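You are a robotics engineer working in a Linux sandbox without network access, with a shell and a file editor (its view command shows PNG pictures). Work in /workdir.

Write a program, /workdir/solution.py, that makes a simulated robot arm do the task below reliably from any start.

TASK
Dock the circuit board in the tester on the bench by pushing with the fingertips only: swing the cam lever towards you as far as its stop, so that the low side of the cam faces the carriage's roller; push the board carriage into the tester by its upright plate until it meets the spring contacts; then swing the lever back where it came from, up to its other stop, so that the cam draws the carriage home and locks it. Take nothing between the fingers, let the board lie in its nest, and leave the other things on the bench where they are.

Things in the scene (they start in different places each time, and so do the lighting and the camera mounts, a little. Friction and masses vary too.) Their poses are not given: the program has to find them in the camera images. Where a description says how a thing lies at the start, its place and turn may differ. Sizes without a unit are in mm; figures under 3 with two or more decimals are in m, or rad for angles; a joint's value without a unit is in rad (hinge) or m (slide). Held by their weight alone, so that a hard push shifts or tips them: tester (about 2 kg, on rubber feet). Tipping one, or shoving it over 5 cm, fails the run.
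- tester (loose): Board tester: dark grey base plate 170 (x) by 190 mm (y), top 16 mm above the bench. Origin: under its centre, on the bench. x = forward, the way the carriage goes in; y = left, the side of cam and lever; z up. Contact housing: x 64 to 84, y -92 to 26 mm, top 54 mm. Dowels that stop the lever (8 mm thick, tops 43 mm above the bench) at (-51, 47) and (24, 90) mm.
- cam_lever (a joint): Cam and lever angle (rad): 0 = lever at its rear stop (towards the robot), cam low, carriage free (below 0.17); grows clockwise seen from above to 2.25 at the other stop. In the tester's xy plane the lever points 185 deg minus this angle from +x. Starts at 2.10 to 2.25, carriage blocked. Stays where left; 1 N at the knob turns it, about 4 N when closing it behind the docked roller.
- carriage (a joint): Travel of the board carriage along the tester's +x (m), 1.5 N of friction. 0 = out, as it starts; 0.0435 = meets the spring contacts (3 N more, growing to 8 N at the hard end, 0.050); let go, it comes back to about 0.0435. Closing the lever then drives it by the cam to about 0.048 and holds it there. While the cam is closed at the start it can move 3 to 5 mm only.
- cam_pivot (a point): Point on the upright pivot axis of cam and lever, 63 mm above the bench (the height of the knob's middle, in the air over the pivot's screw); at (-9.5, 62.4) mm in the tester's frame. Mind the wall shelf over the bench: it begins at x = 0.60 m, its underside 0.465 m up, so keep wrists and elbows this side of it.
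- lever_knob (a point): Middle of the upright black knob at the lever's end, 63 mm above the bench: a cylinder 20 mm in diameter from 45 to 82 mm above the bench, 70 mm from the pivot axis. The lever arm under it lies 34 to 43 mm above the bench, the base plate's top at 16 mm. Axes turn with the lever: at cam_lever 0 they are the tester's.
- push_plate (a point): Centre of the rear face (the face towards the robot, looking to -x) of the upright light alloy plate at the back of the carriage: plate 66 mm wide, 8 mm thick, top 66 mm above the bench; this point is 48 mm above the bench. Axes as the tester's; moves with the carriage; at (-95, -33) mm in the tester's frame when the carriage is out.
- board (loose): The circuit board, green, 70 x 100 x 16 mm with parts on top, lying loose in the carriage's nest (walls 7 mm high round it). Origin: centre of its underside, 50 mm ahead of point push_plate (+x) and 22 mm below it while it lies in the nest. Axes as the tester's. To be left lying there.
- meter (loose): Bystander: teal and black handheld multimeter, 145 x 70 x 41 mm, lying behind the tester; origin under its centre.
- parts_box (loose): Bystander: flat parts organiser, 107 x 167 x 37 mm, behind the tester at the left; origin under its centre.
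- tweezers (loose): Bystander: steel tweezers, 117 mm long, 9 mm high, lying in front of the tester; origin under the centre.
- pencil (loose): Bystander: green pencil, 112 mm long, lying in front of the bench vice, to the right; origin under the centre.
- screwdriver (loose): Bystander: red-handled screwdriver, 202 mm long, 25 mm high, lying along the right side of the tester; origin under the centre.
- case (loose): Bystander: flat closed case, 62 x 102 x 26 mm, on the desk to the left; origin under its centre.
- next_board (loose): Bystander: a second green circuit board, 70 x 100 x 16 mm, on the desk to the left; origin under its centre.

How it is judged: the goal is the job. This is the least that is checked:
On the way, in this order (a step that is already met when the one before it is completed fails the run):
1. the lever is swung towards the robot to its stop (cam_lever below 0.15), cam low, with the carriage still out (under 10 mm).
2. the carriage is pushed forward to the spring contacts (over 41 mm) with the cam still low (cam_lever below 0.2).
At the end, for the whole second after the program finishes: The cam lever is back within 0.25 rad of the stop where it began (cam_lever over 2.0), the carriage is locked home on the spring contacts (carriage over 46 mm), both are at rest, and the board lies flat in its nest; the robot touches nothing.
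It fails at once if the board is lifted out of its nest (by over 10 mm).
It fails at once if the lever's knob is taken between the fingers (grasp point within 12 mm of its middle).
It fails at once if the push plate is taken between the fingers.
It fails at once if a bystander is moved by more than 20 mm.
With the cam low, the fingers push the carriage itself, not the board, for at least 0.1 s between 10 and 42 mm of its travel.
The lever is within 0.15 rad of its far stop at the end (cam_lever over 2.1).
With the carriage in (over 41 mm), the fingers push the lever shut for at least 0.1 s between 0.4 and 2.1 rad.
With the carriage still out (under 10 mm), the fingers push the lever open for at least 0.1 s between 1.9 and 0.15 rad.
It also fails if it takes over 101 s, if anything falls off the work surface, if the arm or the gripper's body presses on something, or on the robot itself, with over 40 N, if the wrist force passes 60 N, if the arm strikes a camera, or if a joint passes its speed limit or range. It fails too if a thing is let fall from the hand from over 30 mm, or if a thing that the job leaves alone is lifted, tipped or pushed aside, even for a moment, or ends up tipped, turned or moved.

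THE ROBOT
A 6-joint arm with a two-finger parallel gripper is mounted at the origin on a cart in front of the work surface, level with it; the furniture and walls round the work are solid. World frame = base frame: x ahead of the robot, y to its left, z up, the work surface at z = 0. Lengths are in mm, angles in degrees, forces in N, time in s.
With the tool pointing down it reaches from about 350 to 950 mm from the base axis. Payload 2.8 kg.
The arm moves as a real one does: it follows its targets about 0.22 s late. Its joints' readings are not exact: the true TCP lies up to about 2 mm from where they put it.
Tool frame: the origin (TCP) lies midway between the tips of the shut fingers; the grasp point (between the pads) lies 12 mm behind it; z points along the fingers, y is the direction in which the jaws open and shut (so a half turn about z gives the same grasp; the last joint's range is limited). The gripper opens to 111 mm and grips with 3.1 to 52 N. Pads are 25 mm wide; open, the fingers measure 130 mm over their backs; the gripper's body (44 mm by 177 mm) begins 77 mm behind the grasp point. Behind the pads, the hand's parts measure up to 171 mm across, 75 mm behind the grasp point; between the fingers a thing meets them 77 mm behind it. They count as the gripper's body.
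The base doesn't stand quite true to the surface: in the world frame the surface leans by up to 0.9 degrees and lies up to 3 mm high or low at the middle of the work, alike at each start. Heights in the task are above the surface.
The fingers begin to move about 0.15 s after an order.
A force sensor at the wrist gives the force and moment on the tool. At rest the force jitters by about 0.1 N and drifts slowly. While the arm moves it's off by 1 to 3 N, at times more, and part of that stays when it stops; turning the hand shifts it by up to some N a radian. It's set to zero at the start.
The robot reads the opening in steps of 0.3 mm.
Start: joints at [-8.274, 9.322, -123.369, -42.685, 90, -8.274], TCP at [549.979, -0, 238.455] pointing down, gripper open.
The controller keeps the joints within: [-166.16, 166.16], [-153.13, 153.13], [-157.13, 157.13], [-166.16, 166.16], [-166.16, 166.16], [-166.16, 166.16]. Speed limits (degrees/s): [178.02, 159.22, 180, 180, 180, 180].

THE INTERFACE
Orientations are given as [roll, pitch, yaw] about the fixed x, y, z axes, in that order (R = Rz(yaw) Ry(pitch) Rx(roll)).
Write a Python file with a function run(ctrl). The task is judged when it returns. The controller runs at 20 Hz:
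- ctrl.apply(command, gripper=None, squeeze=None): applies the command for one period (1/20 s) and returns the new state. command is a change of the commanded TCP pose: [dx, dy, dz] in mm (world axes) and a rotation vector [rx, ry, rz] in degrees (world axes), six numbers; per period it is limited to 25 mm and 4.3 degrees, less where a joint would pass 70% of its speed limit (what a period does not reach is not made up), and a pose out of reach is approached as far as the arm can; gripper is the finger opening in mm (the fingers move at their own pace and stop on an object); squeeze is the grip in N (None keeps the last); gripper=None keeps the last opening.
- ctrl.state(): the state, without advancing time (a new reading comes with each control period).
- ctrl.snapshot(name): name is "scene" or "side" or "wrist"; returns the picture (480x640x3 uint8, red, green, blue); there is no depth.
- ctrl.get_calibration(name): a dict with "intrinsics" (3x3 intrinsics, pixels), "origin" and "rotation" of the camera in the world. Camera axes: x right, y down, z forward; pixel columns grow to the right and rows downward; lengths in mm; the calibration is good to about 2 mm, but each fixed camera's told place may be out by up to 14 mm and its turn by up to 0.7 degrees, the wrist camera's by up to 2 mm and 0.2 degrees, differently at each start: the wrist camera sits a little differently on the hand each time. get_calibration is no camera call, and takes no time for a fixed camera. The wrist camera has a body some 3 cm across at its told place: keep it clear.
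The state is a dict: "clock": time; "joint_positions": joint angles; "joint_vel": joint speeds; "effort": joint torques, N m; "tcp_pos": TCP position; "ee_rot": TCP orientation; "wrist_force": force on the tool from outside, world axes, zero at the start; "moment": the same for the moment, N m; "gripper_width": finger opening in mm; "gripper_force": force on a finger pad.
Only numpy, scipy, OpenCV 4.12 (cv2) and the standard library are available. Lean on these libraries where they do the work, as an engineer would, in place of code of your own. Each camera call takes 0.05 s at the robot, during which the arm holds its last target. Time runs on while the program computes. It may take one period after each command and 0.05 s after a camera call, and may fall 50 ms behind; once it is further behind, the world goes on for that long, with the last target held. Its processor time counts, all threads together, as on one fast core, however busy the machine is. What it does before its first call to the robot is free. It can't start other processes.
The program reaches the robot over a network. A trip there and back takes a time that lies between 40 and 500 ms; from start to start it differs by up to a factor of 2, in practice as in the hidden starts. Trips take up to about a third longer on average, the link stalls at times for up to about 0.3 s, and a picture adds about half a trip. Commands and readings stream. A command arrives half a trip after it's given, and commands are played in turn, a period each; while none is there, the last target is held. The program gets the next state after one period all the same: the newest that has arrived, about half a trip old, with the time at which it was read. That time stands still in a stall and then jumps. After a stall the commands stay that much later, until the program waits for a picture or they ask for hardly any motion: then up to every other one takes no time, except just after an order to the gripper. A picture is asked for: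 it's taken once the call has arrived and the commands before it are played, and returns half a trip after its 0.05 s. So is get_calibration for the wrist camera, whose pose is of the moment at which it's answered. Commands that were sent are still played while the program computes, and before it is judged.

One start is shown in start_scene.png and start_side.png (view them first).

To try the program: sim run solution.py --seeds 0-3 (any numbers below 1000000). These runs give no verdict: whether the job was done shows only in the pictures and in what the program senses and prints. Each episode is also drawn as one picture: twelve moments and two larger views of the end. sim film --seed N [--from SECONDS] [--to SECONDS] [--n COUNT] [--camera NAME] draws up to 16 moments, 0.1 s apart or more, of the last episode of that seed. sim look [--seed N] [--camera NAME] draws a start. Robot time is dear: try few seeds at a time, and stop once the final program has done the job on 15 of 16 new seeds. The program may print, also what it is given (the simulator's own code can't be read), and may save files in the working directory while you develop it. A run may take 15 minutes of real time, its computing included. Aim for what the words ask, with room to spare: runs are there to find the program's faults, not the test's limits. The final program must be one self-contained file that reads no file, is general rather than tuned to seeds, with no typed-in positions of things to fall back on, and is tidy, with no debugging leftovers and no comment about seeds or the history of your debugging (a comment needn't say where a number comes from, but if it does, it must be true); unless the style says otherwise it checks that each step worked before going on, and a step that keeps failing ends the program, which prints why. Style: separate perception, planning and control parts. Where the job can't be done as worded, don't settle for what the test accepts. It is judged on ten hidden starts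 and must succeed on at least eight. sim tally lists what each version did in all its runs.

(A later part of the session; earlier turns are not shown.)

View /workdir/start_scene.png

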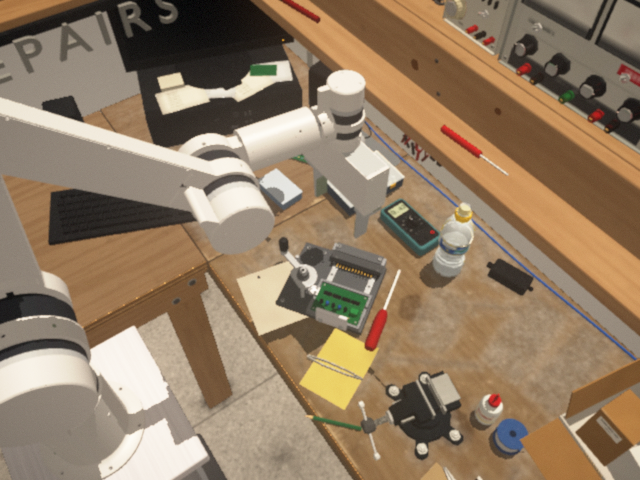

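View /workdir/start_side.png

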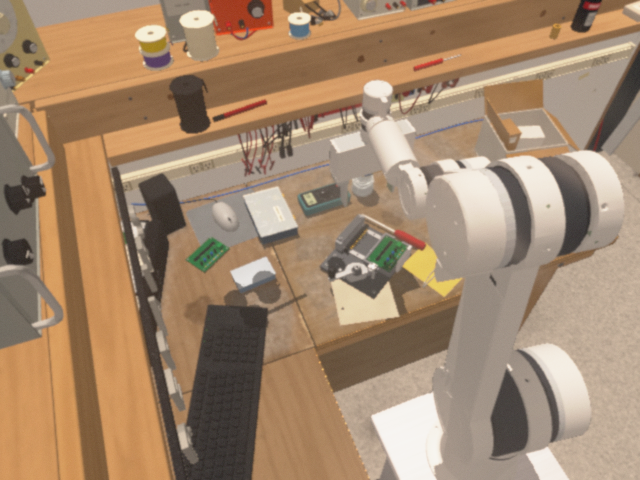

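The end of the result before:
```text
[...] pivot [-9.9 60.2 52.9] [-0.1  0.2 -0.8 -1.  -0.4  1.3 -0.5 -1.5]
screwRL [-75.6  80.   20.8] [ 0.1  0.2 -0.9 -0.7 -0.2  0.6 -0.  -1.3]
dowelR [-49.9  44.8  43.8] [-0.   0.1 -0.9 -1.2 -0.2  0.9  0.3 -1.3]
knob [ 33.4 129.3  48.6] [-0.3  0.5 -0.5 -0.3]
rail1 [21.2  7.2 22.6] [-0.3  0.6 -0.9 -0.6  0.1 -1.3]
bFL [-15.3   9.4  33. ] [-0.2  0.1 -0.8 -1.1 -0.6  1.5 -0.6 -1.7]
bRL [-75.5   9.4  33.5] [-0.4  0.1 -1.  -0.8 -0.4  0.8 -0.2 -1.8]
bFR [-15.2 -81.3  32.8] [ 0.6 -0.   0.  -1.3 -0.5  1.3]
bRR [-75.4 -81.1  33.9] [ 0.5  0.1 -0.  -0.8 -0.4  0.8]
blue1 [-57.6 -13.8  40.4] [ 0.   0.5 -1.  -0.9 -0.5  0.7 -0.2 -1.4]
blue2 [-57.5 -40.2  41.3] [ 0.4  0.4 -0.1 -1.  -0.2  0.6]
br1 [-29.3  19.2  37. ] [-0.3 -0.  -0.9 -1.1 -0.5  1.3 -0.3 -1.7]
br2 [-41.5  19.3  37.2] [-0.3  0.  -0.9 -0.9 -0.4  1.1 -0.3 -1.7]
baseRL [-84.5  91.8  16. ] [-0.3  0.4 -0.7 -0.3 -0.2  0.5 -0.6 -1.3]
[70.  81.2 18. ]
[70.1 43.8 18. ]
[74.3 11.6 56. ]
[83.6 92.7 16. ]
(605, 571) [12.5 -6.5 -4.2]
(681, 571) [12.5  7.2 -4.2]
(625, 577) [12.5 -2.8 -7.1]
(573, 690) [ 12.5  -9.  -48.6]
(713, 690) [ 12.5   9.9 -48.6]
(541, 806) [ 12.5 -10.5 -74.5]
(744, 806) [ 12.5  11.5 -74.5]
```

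```bash
cd /workdir; cat > solution.py <<'E'
"""Dock the circuit board in the tester by pushing with the shut fingertips.

Perception  finds the tester, its lever and its carriage in wrist camera pictures.
Planning    turns these into fingertip paths, laid out in the tester's frame.
Control     streams the paths to the arm and feels for the end of each stroke.

Lengths are in mm, angles in rad, forces in N and times in s, unless a name says otherwise.
"""
from dataclasses import dataclass
from typing import Callable

import cv2
import numpy as np
from scipy.optimize import least_squares
from scipy.spatial.transform import Rotation, Slerp


class StepFailed(Exception):
    """A step cannot be completed; the message says why."""


# ---------------------------------------------------------------------------------------
# The tester, in its own frame
# ---------------------------------------------------------------------------------------

PIVOT = np.array([-9.5, 62.4])
LEVER_LENGTH = 70.0
LEVER_ZERO = np.radians(185.0)       # direction of the lever at its rear stop
LEVER_SHUT = 2.25                    # lever angle at its far stop
ARM_TOP, ARM_HALF_WIDTH = 43.0, 7.0
KNOB_RADIUS, KNOB_BOTTOM, KNOB_TOP = 10.0, 45.0, 82.0
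PLATE = np.array([-95.0, -33.0])     # rear face of the push plate, carriage out
PLATE_TOP = 66.0
CONTACTS_TRAVEL = 43.5               # the carriage meets the spring contacts
BOARD = np.array([-45.0, -33.0])     # centre of the board, carriage out
BOARD_SIZE = np.array([70.0, 100.0])
BOARD_TOP = 28.0

# Round marks: (centre, radius of the dark middle, radius of the bright head).
FIXED_MARKS = [
    ((*PIVOT, 52.0), 3.2, 7.3),      # pivot screw
    ((-76.0, 83.0, 19.0), 1.8, 4.0),  # base plate screws
    ((70.0, 83.5, 19.0), 1.8, 4.0),
    ((70.0, 46.0, 19.0), 1.8, 4.0),
    ((74.0, 14.0, 55.0), 1.8, 4.0),  # contact housing screws
    ((74.0, -80.0, 55.0), 1.8, 4.0),
    ((-51.0, 47.0, 43.0), 0.0, 4.0),  # rear dowel
]
CARRIAGE_MARKS = [                   # screws of the roller bracket, carriage out
    ((-29.5, 21.6, 36.5), 1.6, 3.2),
    ((-41.5, 21.6, 36.5), 1.6, 3.2),
]


def unit(direction):
    return np.array([np.cos(direction), np.sin(direction)])


@dataclass(frozen=True)
class Frame:
    """An upright frame in the world."""
    origin: np.ndarray
    yaw: float

    def to_world(self, points):
        return Rotation.from_euler("z", self.yaw).apply(points) + self.origin

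    def from_world(self, points):
        return Rotation.from_euler("z", -self.yaw).apply(points - self.origin)


@dataclass(frozen=True)
class Tester:
    """What one picture tells about the tester."""
    frame: Frame
    lever: float
    travel: float
    board_seated: bool

    def __str__(self):
        return (f"lever {self.lever:.2f} rad, carriage {self.travel:.1f} mm, "
                f"board {'in' if self.board_seated else 'not seen in'} its nest")


# ---------------------------------------------------------------------------------------
# Perception
# ---------------------------------------------------------------------------------------

MAP_STEP = 0.25                      # mm per pixel of a rectified patch
MARK_SEARCH = 10.0                   # how far from its expected place a mark is sought
MIN_MATCH = 0.5                      # least correlation that counts as a mark
MIN_MARKS = 4
MAX_MARK_ERROR = 2.0                 # pixels


class View:
    """A picture together with the camera's calibration."""

    def __init__(self, rgb, calibration):
        self.rgb = rgb
        # In the logarithm a thing has the same contrast in light and in shadow.
        self.log_grey = np.log(cv2.cvtColor(rgb, cv2.COLOR_RGB2GRAY).astype(np.float32) + 8.0)
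        self.origin = np.asarray(calibration["origin"], float)
        rotation = Rotation.from_euler("xyz", calibration["rotation"], degrees=True)
        self.matrix = np.asarray(calibration["intrinsics"]) @ rotation.inv().as_matrix()

    def project(self, points):
        q = (points - self.origin) @ self.matrix.T
        return q[..., :2] / q[..., 2:]

    def back_project(self, pixels, height):
        rays = np.c_[pixels, np.ones(len(pixels))] @ np.linalg.inv(self.matrix).T
        return self.origin + rays * (height - self.origin[2]) / rays[:, 2:]

    def sample(self, frame, points):
        """Log brightness at a grid (rows x columns x 3) of points of a frame."""
        pixels = self.project(frame.to_world(points.reshape(-1, 3)))
        pixels = pixels.reshape(*points.shape[:2], 2).astype(np.float32)
        return cv2.remap(self.log_grey, pixels, None, cv2.INTER_LINEAR,
                         borderMode=cv2.BORDER_REPLICATE)


def find_board(view, bench_height):
    """Frame at the bench under the centre of the board, x away from the robot; or None."""
    hsv = cv2.cvtColor(view.rgb, cv2.COLOR_RGB2HSV)
    green = cv2.inRange(hsv, (55, 100, 18), (85, 255, 255))
    green = cv2.morphologyEx(green, cv2.MORPH_OPEN, np.ones((2, 2), np.uint8), anchor=(0, 0))
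    green = cv2.morphologyEx(green, cv2.MORPH_CLOSE, np.ones((7, 7), np.uint8))
    boards = []
    for contour in cv2.findContours(green, cv2.RETR_EXTERNAL, cv2.CHAIN_APPROX_SIMPLE)[0]:
        outline = view.back_project(contour[:, 0], bench_height + BOARD_TOP)
        centre, size, turn = cv2.minAreaRect(outline[:, :2].astype(np.float32))
        if np.all(np.abs(np.sort(size) - BOARD_SIZE) < 12.0):
            turn += 90.0 * (size[0] > size[1])
            boards.append(Frame(np.r_[centre, bench_height], np.radians((turn + 90) % 180 - 90)))
    # The spare board lies well off to the side.
    return min(boards, key=lambda b: np.linalg.norm(b.origin - view.origin), default=None)


def guess_frame(view):
    """Rough tester frame from the board, while the carriage is out; or None."""
    board = find_board(view, 0.0)
    return board and Frame(board.to_world(np.r_[-BOARD, 0.0]), board.yaw)


def match_mark(view, frame, mark, dx, dy):
    """Correlation with a round mark, for each of its offsets dx (columns) and dy (rows)."""
    centre, inner, outer = mark
    pad = round((outer + 1.5) / MAP_STEP)
    ticks = np.arange(-pad, pad + 1) * MAP_STEP
    radius = np.hypot(*np.meshgrid(ticks, ticks))
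    template = ((radius >= inner) & (radius <= outer)).astype(np.float32)
    template = cv2.GaussianBlur(template, (0, 0), 0.7 / MAP_STEP)
    x, y = np.meshgrid(*(d[0] + np.arange(-pad, len(d) + pad) * MAP_STEP for d in (dx, dy)))
    patch = view.sample(frame, np.dstack([x, y, np.zeros_like(x)]) + centre)
    return cv2.matchTemplate(patch, template, cv2.TM_CCOEFF_NORMED)


def find_marks(view, frame):
    """The fixed marks that show near their places: tester points and their pixels."""
    offsets = np.arange(-MARK_SEARCH, MARK_SEARCH, MAP_STEP)
    points, pixels = [], []
    for mark in FIXED_MARKS:
        _, score, _, (column, row) = cv2.minMaxLoc(match_mark(view, frame, mark, offsets, offsets))
        if score > MIN_MATCH:
            points.append(mark[0])
            found = np.add(mark[0], (offsets[column], offsets[row], 0.0))
            pixels.append(view.project(frame.to_world(found)))
    return np.array(points), np.array(pixels)


def fit_frame(view, guess):
    """Tester frame fitted to the marks, or None if too few of them agree."""
    points, pixels = find_marks(view, guess)

    def errors(p):
        return view.project(Frame(p[:3], p[3]).to_world(points)) - pixels

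    while len(points) >= MIN_MARKS:
        p = least_squares(lambda p: errors(p).ravel(), np.r_[guess.origin, guess.yaw],
                          loss="soft_l1", f_scale=0.5, x_scale=(1, 1, 1, 0.01)).x
        error = np.linalg.norm(errors(p), axis=1)
        if error.max() < MAX_MARK_ERROR:
            return Frame(p[:3], p[3])
        points, pixels = (np.delete(a, error.argmax(), axis=0) for a in (points, pixels))
    return None


def measure_lever(view, frame):
    """Lever angle at which a bright arm and a black knob best stand out from their sides."""
    angles = np.arange(-0.15, LEVER_SHUT + 0.15, 0.005)
    along = unit(LEVER_ZERO - angles).T[:, None, :]
    across = unit(LEVER_ZERO - angles + np.pi / 2).T[:, None, :]

    def brightness(radial, lateral, height):
        radial, lateral = np.broadcast_arrays(radial, lateral)
        xy = PIVOT + along * radial[:, None] + across * lateral[:, None]
        return view.sample(frame, np.dstack([xy, np.full(xy.shape[:2], height)]))

    stations = np.linspace(18.0, 54.0, 19)
    arm = sum(np.clip(brightness(stations, side * (ARM_HALF_WIDTH - 1.5), ARM_TOP)
                      - brightness(stations, side * (ARM_HALF_WIDTH + 1.5), ARM_TOP),
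                      -0.4, 0.4).mean(axis=1) for side in (-1, 1))
    cos, sin = unit(np.linspace(0.0, 2 * np.pi, 32, endpoint=False))
    inside, outside = (brightness(LEVER_LENGTH + r * cos, r * sin, KNOB_TOP - 2.0)
                       for r in (KNOB_RADIUS - 2.0, KNOB_RADIUS + 2.0))
    score = arm + np.clip(outside - inside, -1.0, 1.0).mean(axis=1)
    return angles[score.argmax()] if score.max() > 0.4 else None


def measure_travel(view, frame):
    """Carriage travel from the screws of the roller bracket, or None."""
    dx, dy = np.arange(-4.0, 54.0, MAP_STEP), np.arange(-2.0, 2.0, MAP_STEP)
    match = np.mean([match_mark(view, frame, mark, dx, dy) for mark in CARRIAGE_MARKS], axis=0)
    _, score, _, (column, _) = cv2.minMaxLoc(match)
    return dx[column] if score > 0.3 else None


def read_tester(view, guess):
    """The tester's state, or None if the picture does not show it well enough."""
    frame = guess and fit_frame(view, guess)
    if frame is None:
        return None
    lever, travel = measure_lever(view, frame), measure_travel(view, frame)
    if lever is None or travel is None:
        return None
    board = find_board(view, frame.origin[2])
    seated = board is not None and (
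        np.linalg.norm(frame.from_world(board.origin)[:2] - BOARD - (travel, 0.0)) < 5.0
        and abs(board.yaw - frame.yaw) < 0.07)
    return Tester(frame, lever, travel, bool(seated))
E
cat > t1.py <<'E'
import pickle,glob,time
from solution import *
import solution as S
np.set_printoptions(precision=1,suppress=True,linewidth=200)
D=[pickle.load(open(f,'rb')) for f in sorted(glob.glob('data/p*'))]
c0=D[0][2][0][2]
V=[View(cv2.imread(f'pics/look_{i}.png')[...,::-1].copy(),c0) for i in [1,2]+list(range(4,16))]
for v in V:
    g=guess_frame(v); t0=time.time();t=read_tester(v,g)
    print(g.origin,round(np.degrees(g.yaw),1),t and (t.frame.origin,round(np.degrees(t.frame.yaw),1)),t,round(time.time()-t0,2))
    f=t.frame if t else g
    o=np.arange(-10,10,.25);s=''
    for m in FIXED_MARKS+CARRIAGE_MARKS:
        _,sc,_,(c,r)=cv2.minMaxLoc(match_mark(v,f,m,o,o)); s+=f' | {sc:.2f} {o[c]:5.1f} {o[r]:5.1f}'
    print('   ',s)
E
python3 t1.py
```

```text
[521.9  99.6   0. ] 34.7 (array([522.1, 100.3,  -1.9]), np.float64(34.9)) lever 2.24 rad, carriage 22.5 mm, board not seen in its nest 0.06
     | 0.40   9.8   9.8 | 0.95  -0.8   0.2 | 0.93   0.0  -0.5 | 0.90   0.0  -0.2 | 0.65   0.2  -0.2 | 0.92   0.2   0.2 | 0.99   0.0   0.2 | 0.60  -6.8   3.8 | 0.62 -10.0  -4.5
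[502.3 131.2   0. ] 49.0 (array([501.8, 132. ,  -2.3]), np.float64(49.3)) lever 2.20 rad, carriage 14.2 mm, board not seen in its nest 0.04
     | 0.07   3.0   8.5 | 0.75  -0.8   0.0 | 0.92  -0.2  -0.8 | 0.79  -0.2  -0.5 | 0.57   0.2  -0.2 | 0.81   0.2   0.5 | 0.89   0.5   1.0 | 0.48  -0.5   5.8 | 0.51  -2.5  -4.5
[526.8 -24.3   0. ] 32.5 (array([527. , -23.6,  -2.1]), np.float64(32.5)) lever 2.14 rad, carriage 23.5 mm, board not seen in its nest 0.05
     | 0.67  -0.2   0.2 | 0.95  -0.8   0.0 | 0.84   0.0  -0.2 | 0.86   0.0  -0.2 | 0.81   0.0  -0.5 | 0.82   0.2   0.5 | 0.98   0.2   0.5 | 0.53   0.0   7.0 | 0.64  -8.5  -2.2
[497.7  48.7   0. ] 42.3 None None 0.04
     | 0.68  -0.2  -0.2 | 0.95   0.0   0.0 | 0.90   0.0  -0.2 | 0.93   0.2   0.0 | 0.62   0.5   0.2 | 0.97   1.0   1.2 | 0.90   1.2   0.8 | 0.57   3.2  -3.0 | 0.56  -8.5  -4.2
[546.1 -41.8   0. ] 32.5 (array([545.7, -41.2,  -3.8]), np.float64(32.5)) lever 2.22 rad, carriage 22.5 mm, board not seen in its nest 0.05
     | 0.62   0.0   0.2 | 0.95  -0.8   0.0 | 0.91   0.0  -0.2 | 0.89   0.0  -0.2 | 0.89   0.2  -0.5 | 0.70   0.2   0.2 | 0.98   0.2   0.2 | 0.53  -6.0   5.2 | 0.63  -8.5  -2.0
[503.6 -38.2   0. ] 43.3 (array([503.1, -37.5,  -2.7]), np.float64(43.3)) lever 2.22 rad, carriage 23.0 mm, board not seen in its nest 0.05
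     | 0.71  -0.2   0.2 | 0.77  -0.5   0.0 | 0.96   0.0  -0.5 | 0.96   0.0  -0.2 | 0.93   0.2  -0.5 | 0.97   0.5   0.5 | 0.94   0.0   0.2 | 0.55  -4.8  -2.5 | 0.55   7.2  -2.5
[522.5  10.5   0. ] 38.2 None None 0.05
     | 0.71   0.5   0.0 | 0.96   0.2   0.0 | 0.96   0.5   0.0 | 0.92   0.8   0.2 | 0.87   1.0   0.0 | 0.96   1.2   1.0 | 0.99   1.2   0.5 | 0.54   0.5   7.2 | 0.65  -8.0  -3.0
[525.9  40.8   0. ] 31.6 (array([526.3,  41.1,  -1.3]), np.float64(31.7)) lever 2.16 rad, carriage 22.8 mm, board not seen in its nest 0.05
     | 0.67  -0.5   0.2 | 0.91  -0.5   0.2 | 0.93  -0.2  -0.5 | 0.66   0.0   0.0 | 0.79   0.2  -0.5 | 0.95   0.2   0.8 | 0.99   0.5   0.5 | 0.65 -10.0   7.2 | 0.74   1.5   7.2
[513.   45.4   0. ] 46.3 (array([512.8,  46.1,  -1.8]), np.float64(46.5)) lever 2.13 rad, carriage 22.8 mm, board not seen in its nest 0.03
     | 0.62  -0.5   0.0 | 0.98  -0.8   0.2 | 0.96   0.0  -0.5 | 0.94   0.0  -0.2 | 0.83   0.5  -0.2 | 0.98   0.5   0.5 | 0.97   0.2   0.5 | 0.54   9.8  -1.0 | 0.67  -9.2  -4.0
[535.6 111.5   0. ] 46.0 (array([535.4, 112.3,  -2.4]), np.float64(46.3)) lever 2.16 rad, carriage 21.8 mm, board not seen in its nest 0.03
     | 0.47  -1.0  -0.2 | 0.97  -0.8   0.2 | 0.95   0.0  -0.8 | 0.93   0.0  -0.5 | 0.70   0.2  -0.2 | 0.94   0.2   0.5 | 0.98   0.0   0.8 | 0.54   9.8  -1.5 | 0.63 -10.0  -4.5
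[530.7 122.9   0. ] 33.7 (array([530.4, 124.2,  -5. ]), np.float64(34.1)) lever 2.22 rad, carriage 21.5 mm, board not seen in its nest 0.03
     | 0.55  -1.0   0.5 | 0.31   0.0   5.8 | 0.94   0.2  -0.2 | 0.82   0.0  -0.2 | 0.62   0.2   0.0 | 0.83   0.0   0.2 | 0.55   2.8 -10.0 | 0.71  -0.8   7.8 | 0.54   5.0  -2.2
[508.9 122.8   0. ] 31.3 (array([508.7, 124.3,  -6.2]), np.float64(31.6)) lever 2.23 rad, carriage 22.8 mm, board not seen in its nest 0.03
     | 0.63  -1.0   0.8 | 0.40   3.5   8.5 | 0.92   0.2  -0.2 | 0.79   0.0  -0.2 | 0.70   0.2   0.0 | 0.90   0.0   0.2 | 0.40  -5.8   2.2 | 0.58   0.0  -4.0 | 0.55  -2.2   5.2
[502.6  51.4   0. ] 34.2 None None 0.04
     | 0.59   0.2  -0.5 | 0.92   0.5  -0.8 | 0.97   0.5  -0.8 | 0.65   0.5  -0.5 | 0.79   1.0  -0.8 | 0.97   1.2   0.5 | 0.94   1.5  -0.5 | 0.56  -9.8   6.2 | 0.56   2.2   6.2
[504.8 -25.7   0. ] 35.9 None None 0.04
     | 0.55   1.5   0.2 | 0.83   1.2  -0.2 | 0.97   0.8  -0.2 | 0.92   1.0   0.0 | 0.91   1.0   0.0 | 0.86   1.2   1.2 | 0.99   1.8   0.5 | 0.59  -5.0   5.8 | 0.59   7.0   5.8
```

```bash
cd /workdir; cat > t2.py <<'E'
exec(open('t1.py').read().split('for v in V')[0])
V=[View(D[0][2][2][1],D[0][2][2][2]),View(D[1][2][1][1],D[1][2][1][2])]+V[2:6]
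ims=[]
for v in V:
    g=guess_frame(v); f=fit_frame(v,g) or g
    x,y=np.meshgrid(np.arange(-105,5,.25),np.arange(60,-95,-.25))
    p=v.project(f.to_world(np.c_[x.ravel(),y.ravel(),np.full(x.size,36.5)])).reshape(*x.shape,2).astype(np.float32)
    ims.append(cv2.remap(v.rgb[...,::-1].copy(),p,None,cv2.INTER_CUBIC))
cv2.imwrite('m.png',np.vstack([np.hstack(ims[:3]),np.hstack(ims[3:])]))
E
python3 t2.py
```

View /workdir/m.png

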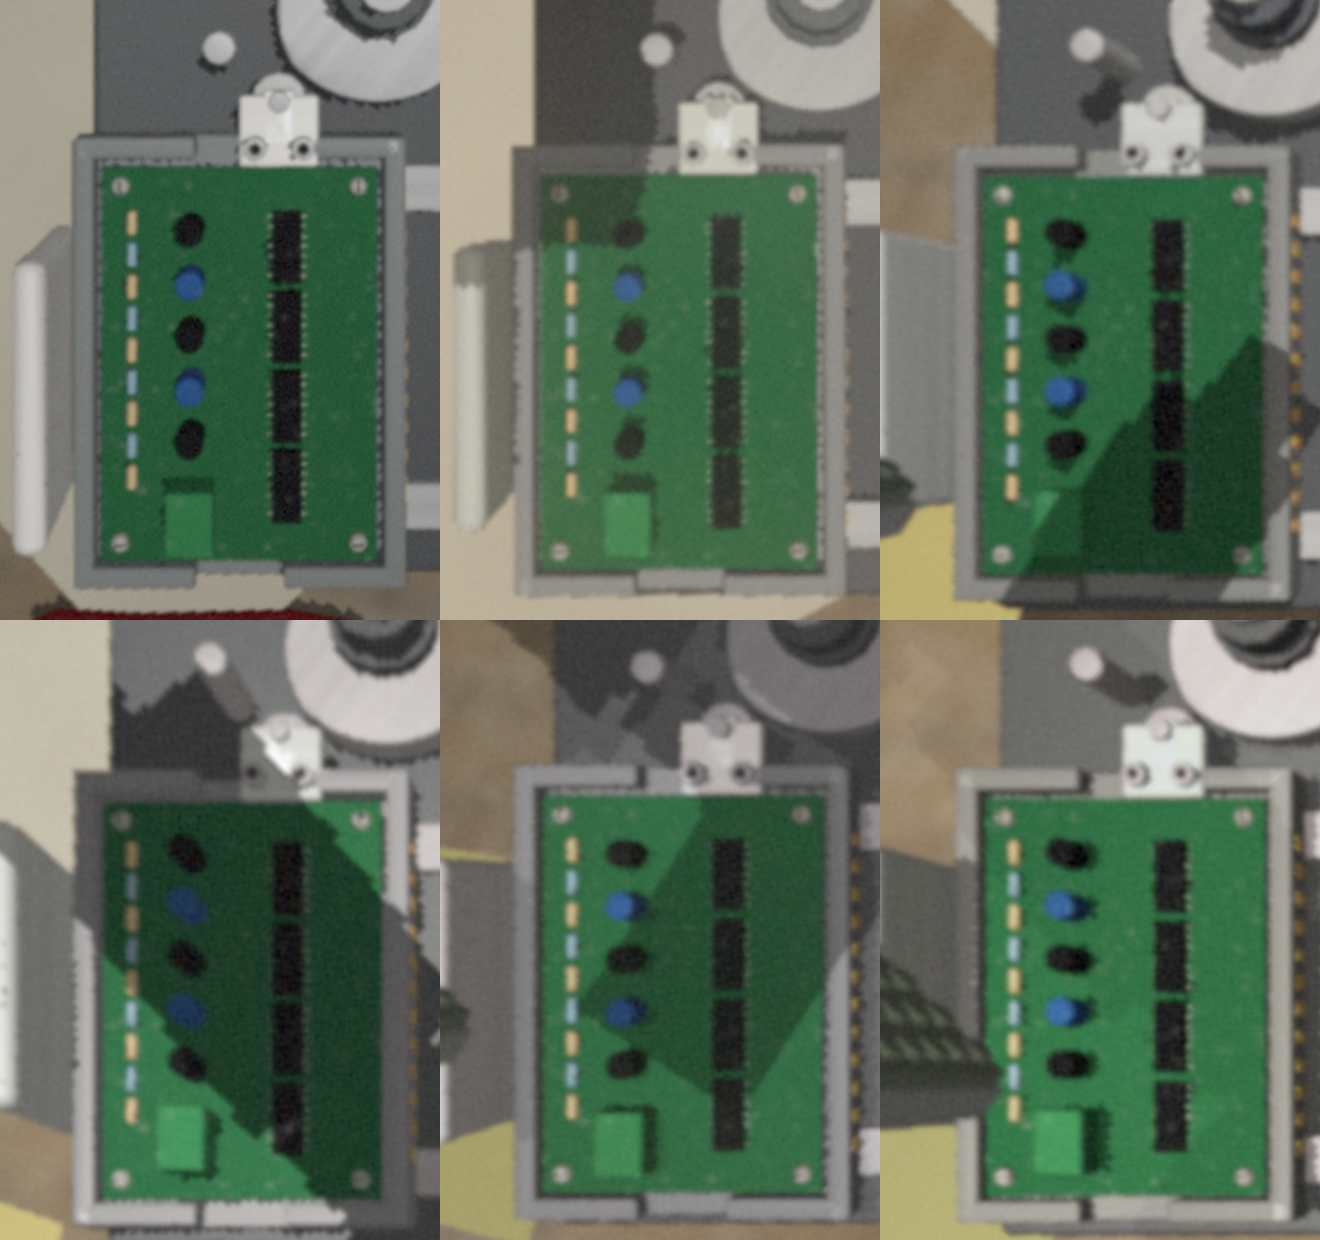

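```bash
cd /workdir; python3 - <<'E'
s=open('solution.py').read()
a=s.index('# Round marks'); b=s.index('def unit')
s=s[:a]+'''
class Mark(NamedTuple):
    """A bright round head, perhaps with a dark socket, seen within `extent` of its centre."""
    centre: tuple
    socket: float
    head: float
    extent: float


FIXED_MARKS = [
    Mark((*PIVOT, 52.0), 3.2, 7.3, 8.8),         # pivot screw
    Mark((-76.6, 83.0, 19.0), 1.8, 4.0, 5.5),    # base plate screws
    Mark((70.0, 83.0, 19.0), 1.8, 4.0, 5.5),
    Mark((70.0, 45.7, 19.0), 1.8, 4.0, 5.5),
    Mark((74.2, 13.7, 55.0), 1.8, 4.0, 5.5),     # contact housing screws
    Mark((74.2, -79.6, 55.0), 1.8, 4.0, 5.5),
    Mark((-51.0, 47.0, 43.0), 0.0, 4.0, 5.5),    # rear dowel
]
# With the carriage out: the screws of its roller bracket and those in the board's corners.
CARRIAGE_MARKS = [Mark((x, 21.5, 37.0), 1.4, 4.0, 2.5) for x in (-41.5, -29.5)]
BOARD_MARKS = [Mark((BOARD[0] + x, BOARD[1] + y, 30.0), 0.0, 2.3, 3.8)
               for x in (-30.0, 30.0) for y in (-45.0, 45.0)]


'''+s[b:]
s=s.replace('from typing import Callable','from typing import Callable, NamedTuple').replace(', Slerp','')
s=s.replace('''    centre, inner, outer = mark
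    pad = round((outer + 1.5) / MAP_STEP)''','''    pad = round(mark.extent / MAP_STEP)''').replace('(radius >= inner) & (radius <= outer)','(radius >= mark.socket) & (radius <= mark.head)').replace(']) + centre)',']) + mark.centre)').replace('mark[0]','mark.centre').replace('(55, 100, 18)','(50, 70, 18)')
a=s.index('def measure_travel')
s=s[:a]+'''def measure_shift(view, frame, marks, low, high):
    """How far along x, from low to high, a group of marks has moved; None if it is not seen."""
    dx, dy = np.arange(low, high, MAP_STEP), np.arange(-2.5, 2.5, MAP_STEP)
    match = np.mean([match_mark(view, frame, mark, dx, dy) for mark in marks], axis=0)
    _, score, _, (column, _) = cv2.minMaxLoc(match)
    return dx[column] if score > MIN_MATCH else None


def read_tester(view, guess):
    """The tester's state; None unless it shows clearly, with the board lying in its nest."""
    frame = guess and fit_frame(view, guess)
    if frame is None:
        return None
    lever = measure_lever(view, frame)
    board = measure_shift(view, frame, BOARD_MARKS, -4.0, 54.0)
    if lever is None or board is None:
        return None
    travel = measure_shift(view, frame, CARRIAGE_MARKS, board - NEST_PLAY, board + NEST_PLAY)
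    return None if travel is None else Tester(frame, lever, travel)


# ---------------------------------------------------------------------------------------
# Planning
# ---------------------------------------------------------------------------------------
# A waypoint is (x, y, z, yaw) in the world: the place of the fingers' pushing point, on the
# tool axis just behind the tips, and the hand's turn. The back of a finger does the pushing.

PUSH_POINT = 10.0                    # from the tips to the pushing point
FINGER_BACK = 8.5                    # from the tool axis to the back of a shut finger
KNOB_PUSH_HEIGHT = 70.0
PLATE_PUSH_HEIGHT = 56.0
TRAVEL_HEIGHT = 120.0                # the tips clear the knob, the highest part
SURVEY_POINT = np.array([-60.0, 20.0, 235.0])   # from here the camera sees the whole tester
RUN_UP = 10.0                        # gap between finger and part before a stroke
FEEL_RANGE = 6.0                     # a stroke's end is felt for this far to either side
UPRIGHT_REACH = 440.0                # nearer to the base than this, the hand leans
LEAN_PER_MM = 1.0 / 450.0


@dataclass(frozen=True)
class Stroke:
    """A push: path(s) is the waypoint at which the part has been moved by s mm."""
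    path: Callable
    length: float                    # where its end is expected
    end_force: float                 # rise in force that marks the end


def waypoint(frame, xy, height, turn):
    return np.r_[frame.to_world(np.r_[xy, height]), frame.yaw + turn]


def above(point):
    return np.r_[point[:2], TRAVEL_HEIGHT, point[3]]


def survey_waypoint(frame, aside=0.0):
    return waypoint(frame, SURVEY_POINT[:2] + (0.0, aside), SURVEY_POINT[2], 0.0)


def lever_stroke(tester, stop):
    """Swing the lever to the stop at angle `stop`; the hand turns with it, so nothing rubs."""
    sense = 1.0 if stop > LEVER_SHUT / 2 else -1.0

    def path(s):
        direction = LEVER_ZERO - (tester.lever + sense * s / LEVER_LENGTH)
        knob = PIVOT + LEVER_LENGTH * unit(direction)
        behind = sense * (KNOB_RADIUS + FINGER_BACK) * unit(direction + np.pi / 2)
        return waypoint(tester.frame, knob + behind, KNOB_PUSH_HEIGHT, direction - np.pi)

    return Stroke(path, sense * (stop - tester.lever) * LEVER_LENGTH, end_force=3.0)


def carriage_stroke(tester):
    """Push the middle of the plate until the carriage bears on the spring contacts."""
    def path(s):
        xy = PLATE + (tester.travel + s - FINGER_BACK, 0.0)
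        return waypoint(tester.frame, xy, PLATE_PUSH_HEIGHT, -np.pi / 2)

    return Stroke(path, CONTACTS_TRAVEL - tester.travel, end_force=2.5)


def tool_pose(point):
    """TCP position and rotation for a waypoint.

    Close to the base the hand leans its top outwards, which keeps the elbow off its limit.
    """
    reach = np.hypot(*point[:2])
    lean = max(0.0, UPRIGHT_REACH - reach) * LEAN_PER_MM
    rotation = (Rotation.from_rotvec(lean * np.array([-point[1], point[0], 0.0]) / reach)
                * Rotation.from_euler("xyz", (np.pi, 0.0, point[3])))
    return point[:3] + rotation.apply((0.0, 0.0, PUSH_POINT)), rotation


# ---------------------------------------------------------------------------------------
# Control
# ---------------------------------------------------------------------------------------

PERIOD = 0.05
FREE_SPEED, NEAR_SPEED, PUSH_SPEED, FEEL_SPEED = 160.0, 60.0, 35.0, 2.0   # mean, mm/s
TURN_SPEED = 0.9                     # mean, rad/s
SQUEEZE = 20.0
BLOCKED_FORCE = 14.0                 # more than any part of the job needs
SETTLE_TIMEOUT = 4.0


class Blocked(Exception):
    """The hand has met more resistance than it should."""


class Arm:
    """Moves the shut hand through waypoints."""

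    def __init__(self, ctrl):
        self.ctrl = ctrl
        self.state = ctrl.state()
        self.position = np.array(self.state["tcp_pos"], float)
        self.rotation = Rotation.from_euler("xyz", self.state["ee_rot"], degrees=True)
        self.point = np.r_[self.position - self.rotation.apply((0.0, 0.0, PUSH_POINT)),
                           np.radians(self.state["ee_rot"][2])]

    @property
    def force(self):
        return np.array(self.state["wrist_force"], float)

    def shut_fingers(self):
        self.state = self.ctrl.apply(np.zeros(6), gripper=0.0, squeeze=SQUEEZE)

    def look(self):
        return View(self.ctrl.snapshot("wrist"), self.ctrl.get_calibration("wrist"))

    def step(self, point):
        """Command a waypoint for one period."""
        position, rotation = tool_pose(point)
        turn = (rotation * self.rotation.inv()).as_rotvec(degrees=True)
        self.state = self.ctrl.apply(np.r_[position - self.position, turn])
        self.point, self.position, self.rotation = point, position, rotation

    def follow(self, path, start, end, duration, guarded=False):
        """Run smoothly along path(s) from s = start to s = end."""
        rest = self.force
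        for u in np.linspace(0.0, 1.0, int(max(duration, 0.4) / PERIOD) + 2)[1:]:
            self.step(path(start + (end - start) * u * u * (3.0 - 2.0 * u)))
            if guarded and np.linalg.norm(self.force - rest) > BLOCKED_FORCE:
                raise Blocked

    def move(self, goal, speed, guarded=False):
        origin, change = self.point, goal - self.point
        duration = max(np.linalg.norm(change[:3]) / speed, abs(change[3]) / TURN_SPEED)
        self.follow(lambda u: origin + u * change, 0.0, 1.0, duration, guarded)

    def settle(self):
        """Wait until the readings, which come late, show the arm at rest on its target."""
        for _ in range(round(SETTLE_TIMEOUT / PERIOD)):
            self.step(self.point)
            if (np.linalg.norm(self.state["tcp_pos"] - self.position) < 4.0
                    and np.abs(self.state["joint_vel"]).max() < 0.4):
                return
        raise Blocked

    def mean_force(self, periods=4):
        readings = []
        for _ in range(periods):
            self.step(self.point)
            readings.append(self.force)
        return np.mean(readings, axis=0)

    def feel_for_end(self, stroke, start):
        """Creep on until the force rises; slowly, since the arm stops a while after that."""
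        ahead = (stroke.path(stroke.length + 0.5) - stroke.path(stroke.length - 0.5))[:3]
        ahead /= np.linalg.norm(ahead)
        rest, s = self.mean_force(), start
        while s < stroke.length + FEEL_RANGE and (rest - self.force) @ ahead < stroke.end_force:
            s += FEEL_SPEED * PERIOD
            self.step(stroke.path(s))
        return s

    def push(self, stroke):
        """Come down behind the part, push it to the stroke's end, back off and rise."""
        start, near_end = stroke.path(-RUN_UP), max(stroke.length - FEEL_RANGE, -RUN_UP)
        self.move(above(start), FREE_SPEED)
        trail = None
        try:
            self.move(start, NEAR_SPEED, guarded=True)
            self.settle()
            self.follow(stroke.path, -RUN_UP, near_end, (near_end + RUN_UP) / PUSH_SPEED, True)
            self.settle()
            self.feel_for_end(stroke, near_end)
        except Blocked:
            print("the hand met an obstacle and withdraws")
        self.withdraw(stroke)

    def withdraw(self, stroke):
        """Go back along the stroke until clear of the part, then up."""
        stations = np.arange(-RUN_UP, stroke.length + FEEL_RANGE, 0.5)
        now = min(stations, key=lambda s: np.linalg.norm(stroke.path(s)[:2] - self.point[:2]))
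        if now > -RUN_UP:
            self.move(stroke.path(max(now - BACK_OFF, -RUN_UP)), PUSH_SPEED)
        self.move(above(self.point), NEAR_SPEED)


# ---------------------------------------------------------------------------------------
# The job
# ---------------------------------------------------------------------------------------

ATTEMPTS = 3
LAST_START = 80.0                    # a push begun later than this might not end in time


def survey(arm, frame):
    """Look at the tester from above; from a little to the side if that view is unclear."""
    for aside in (0.0, 35.0, -35.0):
        arm.move(survey_waypoint(frame, aside), FREE_SPEED)
        try:
            arm.settle()
        except Blocked:
            raise StepFailed("the arm does not come to rest above the tester") from None
        view = arm.look()
        tester = read_tester(view, frame) or read_tester(view, guess_frame(view))
        if tester:
            return tester
    raise StepFailed("cannot make out the tester with the board lying in its nest")


def carry_out(arm, tester, name, plan, done):
    """Push and look until the step is seen to be done; returns the tester's new state."""
    for _ in range(ATTEMPTS):
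        if arm.state["clock"] > LAST_START:
            raise StepFailed(f"no time left to {name} ({tester})")
        arm.push(plan(tester))
        tester = survey(arm, tester.frame)
        print(f"{name}: {tester}")
        if done(tester):
            return tester
    raise StepFailed(f"could not {name} in {ATTEMPTS} attempts ({tester})")


def dock(arm):
    frame = guess_frame(arm.look())
    if frame is None:
        raise StepFailed("no circuit board in the wrist camera's view")
    arm.shut_fingers()
    tester = survey(arm, frame)
    print(f"found: {tester}")
    if arm.state["gripper_width"] > 2.0:
        raise StepFailed("the fingers did not shut")
    tester = carry_out(arm, tester, "open the lever", lambda t: lever_stroke(t, 0.0),
                       lambda t: t.lever < 0.08 and t.travel < 10.0)
    tester = carry_out(arm, tester, "push the carriage in", carriage_stroke,
                       lambda t: t.travel > 42.0 and t.lever < 0.15)
    carry_out(arm, tester, "shut the lever", lambda t: lever_stroke(t, LEVER_SHUT),
              lambda t: t.lever > LEVER_SHUT - 0.08 and t.travel > 46.3)


def run(ctrl):
    try:
        dock(Arm(ctrl))
        print("the board is docked and locked")
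    except StepFailed as failure:
        print(f"stopped: {failure}")
'''
s=s.replace('''    board_seated: bool
''','').replace('''        return (f"lever {self.lever:.2f} rad, carriage {self.travel:.1f} mm, "
                f"board {'in' if self.board_seated else 'not seen in'} its nest")''','''        return f"lever {self.lever:.2f} rad, carriage {self.travel:.1f} mm"''')
s=s.replace('BOARD_TOP = 28.0\n','BOARD_TOP = 28.0\nNEST_PLAY = 3.0                      # the most that the board can lie off its place\n')
s=s.replace('        trail = None\n','').replace("FEEL_RANGE = 6.0 ","BACK_OFF = 12.0                      # retreat along a stroke before the hand rises\nFEEL_RANGE = 6.0 ")
open('solution.py','w').write(s)
E
cat > t1.py <<'E'
import pickle,glob,time
from solution import *
import solution as S
np.set_printoptions(precision=1,suppress=True,linewidth=200)
D=[pickle.load(open(f,'rb')) for f in sorted(glob.glob('data/p*'))]
c0=D[0][2][0][2]
V=[View(cv2.imread(f'pics/look_{i}.png')[...,::-1].copy(),c0) for i in [1,2]+list(range(4,16))]
for v in V:
    g=guess_frame(v); t0=time.time();t=read_tester(v,g)
    print(g.origin,round(np.degrees(g.yaw),1),t and (t.frame.origin,round(np.degrees(t.frame.yaw),1)),t,round(time.time()-t0,2))
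    f=t.frame if t else g
    o=np.arange(-3,3,.25);s=''
    for m in CARRIAGE_MARKS+BOARD_MARKS:
        _,sc,_,(c,r)=cv2.minMaxLoc(match_mark(v,f,m,o,o)); s+=f' | {sc:.2f} {o[c]:5.1f} {o[r]:5.1f}'
    print('   ',s)
E
python3 t1.py
cat > rec.py <<'E'

_run=run
def run(ctrl):
    import pickle,time
    L=dict(steps=[],views=[],strokes=[])
    class P:
        def __getattr__(s,n): return getattr(ctrl,n)
    st=Arm.step
    def step(self,p):
        st(self,p); L['steps'].append((p,self.position,dict(self.state)))
    Arm.step=step
    def look(self):
        im=ctrl.snapshot('wrist');c=ctrl.get_calibration('wrist');L['views'].append((im,c));return View(im,c)
    Arm.look=look
    fe=Arm.feel_for_end
    def feel(self,stroke,start):
        i=len(L['steps']); s=fe(self,stroke,start)
        L['strokes'].append((i,len(L['steps']),stroke.path(stroke.length),stroke.path(stroke.length+.5)-stroke.path(stroke.length-.5)))
        print('  [dev] felt end at %+.1f, t=%.1f'%(s-stroke.length,self.state['clock'])); return s
    Arm.feel_for_end=feel
    sv=globals()['survey']
    def s2(a,f):
        t=sv(a,f); print('  [dev]',np.round(t.frame.origin,1),round(float(np.degrees(t.frame.yaw)),2),'views',len(L['views'])); return t
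    globals()['survey']=s2
    try: _run(ctrl)
    finally:
        J=np.array([s[2]['joint_positions'] for s in L['steps']]); print('  [dev] j3 min %.1f'%J[:,2].min())
        pickle.dump(L,open('data/r%d.pk'%(time.time_ns()//1000),'wb'))
E
cat solution.py rec.py > dev.py
```

```text
[521.8  99.7   0. ] 34.7 (array([522.1, 100.2,  -1.7]), np.float64(34.9)) lever 2.24 rad, carriage -0.8 mm 0.03
     | 0.91  -0.8   0.0 | 0.91  -0.8   0.0 | 0.98  -2.2  -1.0 | 0.98  -2.2   0.5 | 0.66  -0.5   0.2 | 0.98  -1.2   0.5
[502.1 131.2   0. ] 49.2 (array([501.8, 132. ,  -2. ]), np.float64(49.3)) lever 2.20 rad, carriage -0.8 mm 0.03
     | 0.90  -1.0   0.0 | 0.89  -0.5   0.0 | 0.98  -2.0  -1.0 | 0.96  -2.0   0.8 | 0.98  -1.2  -1.0 | 0.96  -1.0   0.5
[526.8 -24.3   0. ] 32.5 (array([526.8, -23.4,  -2. ]), np.float64(32.5)) lever 2.14 rad, carriage -0.2 mm 0.03
     | 0.91  -0.2   0.0 | 0.93  -0.2   0.0 | 0.98  -2.5  -1.5 | 0.99  -2.2   0.0 | 0.70  -0.5  -2.2 | 0.97  -1.2   0.0
[497.6  48.9   0. ] 42.1 None None 0.02
     | 0.95   0.0  -0.2 | 0.67  -0.2  -0.5 | 0.99  -1.0  -1.2 | 0.96  -1.2  -0.2 | 0.96   0.0  -1.0 | 0.94  -0.5   0.0
[546.  -41.8   0. ] 32.5 (array([545.8, -41.2,  -3.2]), np.float64(32.4)) lever 2.22 rad, carriage 0.0 mm 0.03
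     | 0.85   0.0   0.5 | 0.92  -0.2   0.2 | 0.99  -2.2  -1.8 | 0.97  -2.5  -0.5 | 0.98  -1.0  -1.8 | 0.99  -1.2  -0.2
[503.6 -38.2   0. ] 43.2 (array([503.1, -37.4,  -2.6]), np.float64(43.3)) lever 2.22 rad, carriage -0.2 mm 0.03
     | 0.86  -0.5   0.2 | 0.92  -0.2   0.2 | 0.98  -2.8  -1.8 | 0.98  -2.5  -0.2 | 0.99  -1.5  -1.8 | 0.98  -1.8   0.0
[522.4  10.4   0. ] 38.3 None None 0.02
     | 0.93   0.8   0.5 | 0.94   0.8   0.5 | 0.99  -1.0  -1.0 | 0.97  -1.0   0.5 | 0.99   0.0  -1.0 | 0.97   0.0   0.5
[525.7  40.8   0. ] 31.5 (array([526.1,  41.3,  -1.5]), np.float64(31.7)) lever 2.16 rad, carriage -0.2 mm 0.03
     | 0.89  -0.2   0.0 | 0.95  -0.2   0.2 | 0.95  -3.0  -1.2 | 0.86  -2.8   0.2 | 0.99  -1.2  -1.2 | 0.96  -1.2   0.2
[513.   45.4   0. ] 46.3 (array([513. ,  46.1,  -1.4]), np.float64(46.5)) lever 2.12 rad, carriage -0.5 mm 0.03
     | 0.87  -0.5   0.2 | 0.91  -0.5   0.2 | 0.92  -2.2  -1.0 | 0.90  -1.2   1.2 | 0.98  -1.2  -1.0 | 0.98  -1.0   0.8
[535.5 111.6   0. ] 45.8 (array([535.4, 112.2,  -2. ]), np.float64(46.2)) lever 2.16 rad, carriage -1.0 mm 0.03
     | 0.90  -1.0   0.2 | 0.94  -1.0   0.2 | 0.99  -2.2  -0.8 | 0.97  -2.0   0.8 | 0.98  -1.0  -1.0 | 0.99  -1.0   0.5
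[530.7 123.    0. ] 33.7 (array([530.4, 123.3,  -3. ]), np.float64(34.0)) lever 2.23 rad, carriage -0.5 mm 0.03
     | 0.97  -0.5   0.2 | 0.91  -0.2   0.2 | 0.98  -2.2  -0.5 | 0.96  -1.8   1.0 | 0.80  -1.2  -0.8 | 0.86  -0.2   1.5
[508.9 122.9   0. ] 31.3 (array([508.8, 123.7,  -4.5]), np.float64(31.5)) lever 2.25 rad, carriage -1.0 mm 0.03
     | 0.86  -1.0   0.5 | 0.52   2.8   0.2 | 0.93  -2.8  -0.5 | 0.97  -2.2   1.2 | 0.98  -1.2  -0.8 | 0.98  -1.0   0.8
[502.7  51.2   0. ] 34.2 None None 0.02
     | 0.90   0.5  -0.2 | 0.95   0.8   0.0 | 0.98  -1.0  -1.2 | 0.98  -1.2   0.2 | 0.90   0.0  -1.2 | 0.97  -0.2   0.2
[504.8 -25.7   0. ] 35.9 None None 0.02
     | 0.91   0.8   0.5 | 0.92   0.8   0.8 | 0.98  -1.5  -1.0 | 0.97  -1.2   0.2 | 0.99  -0.2  -0.8 | 0.98  -0.2   0.2
```

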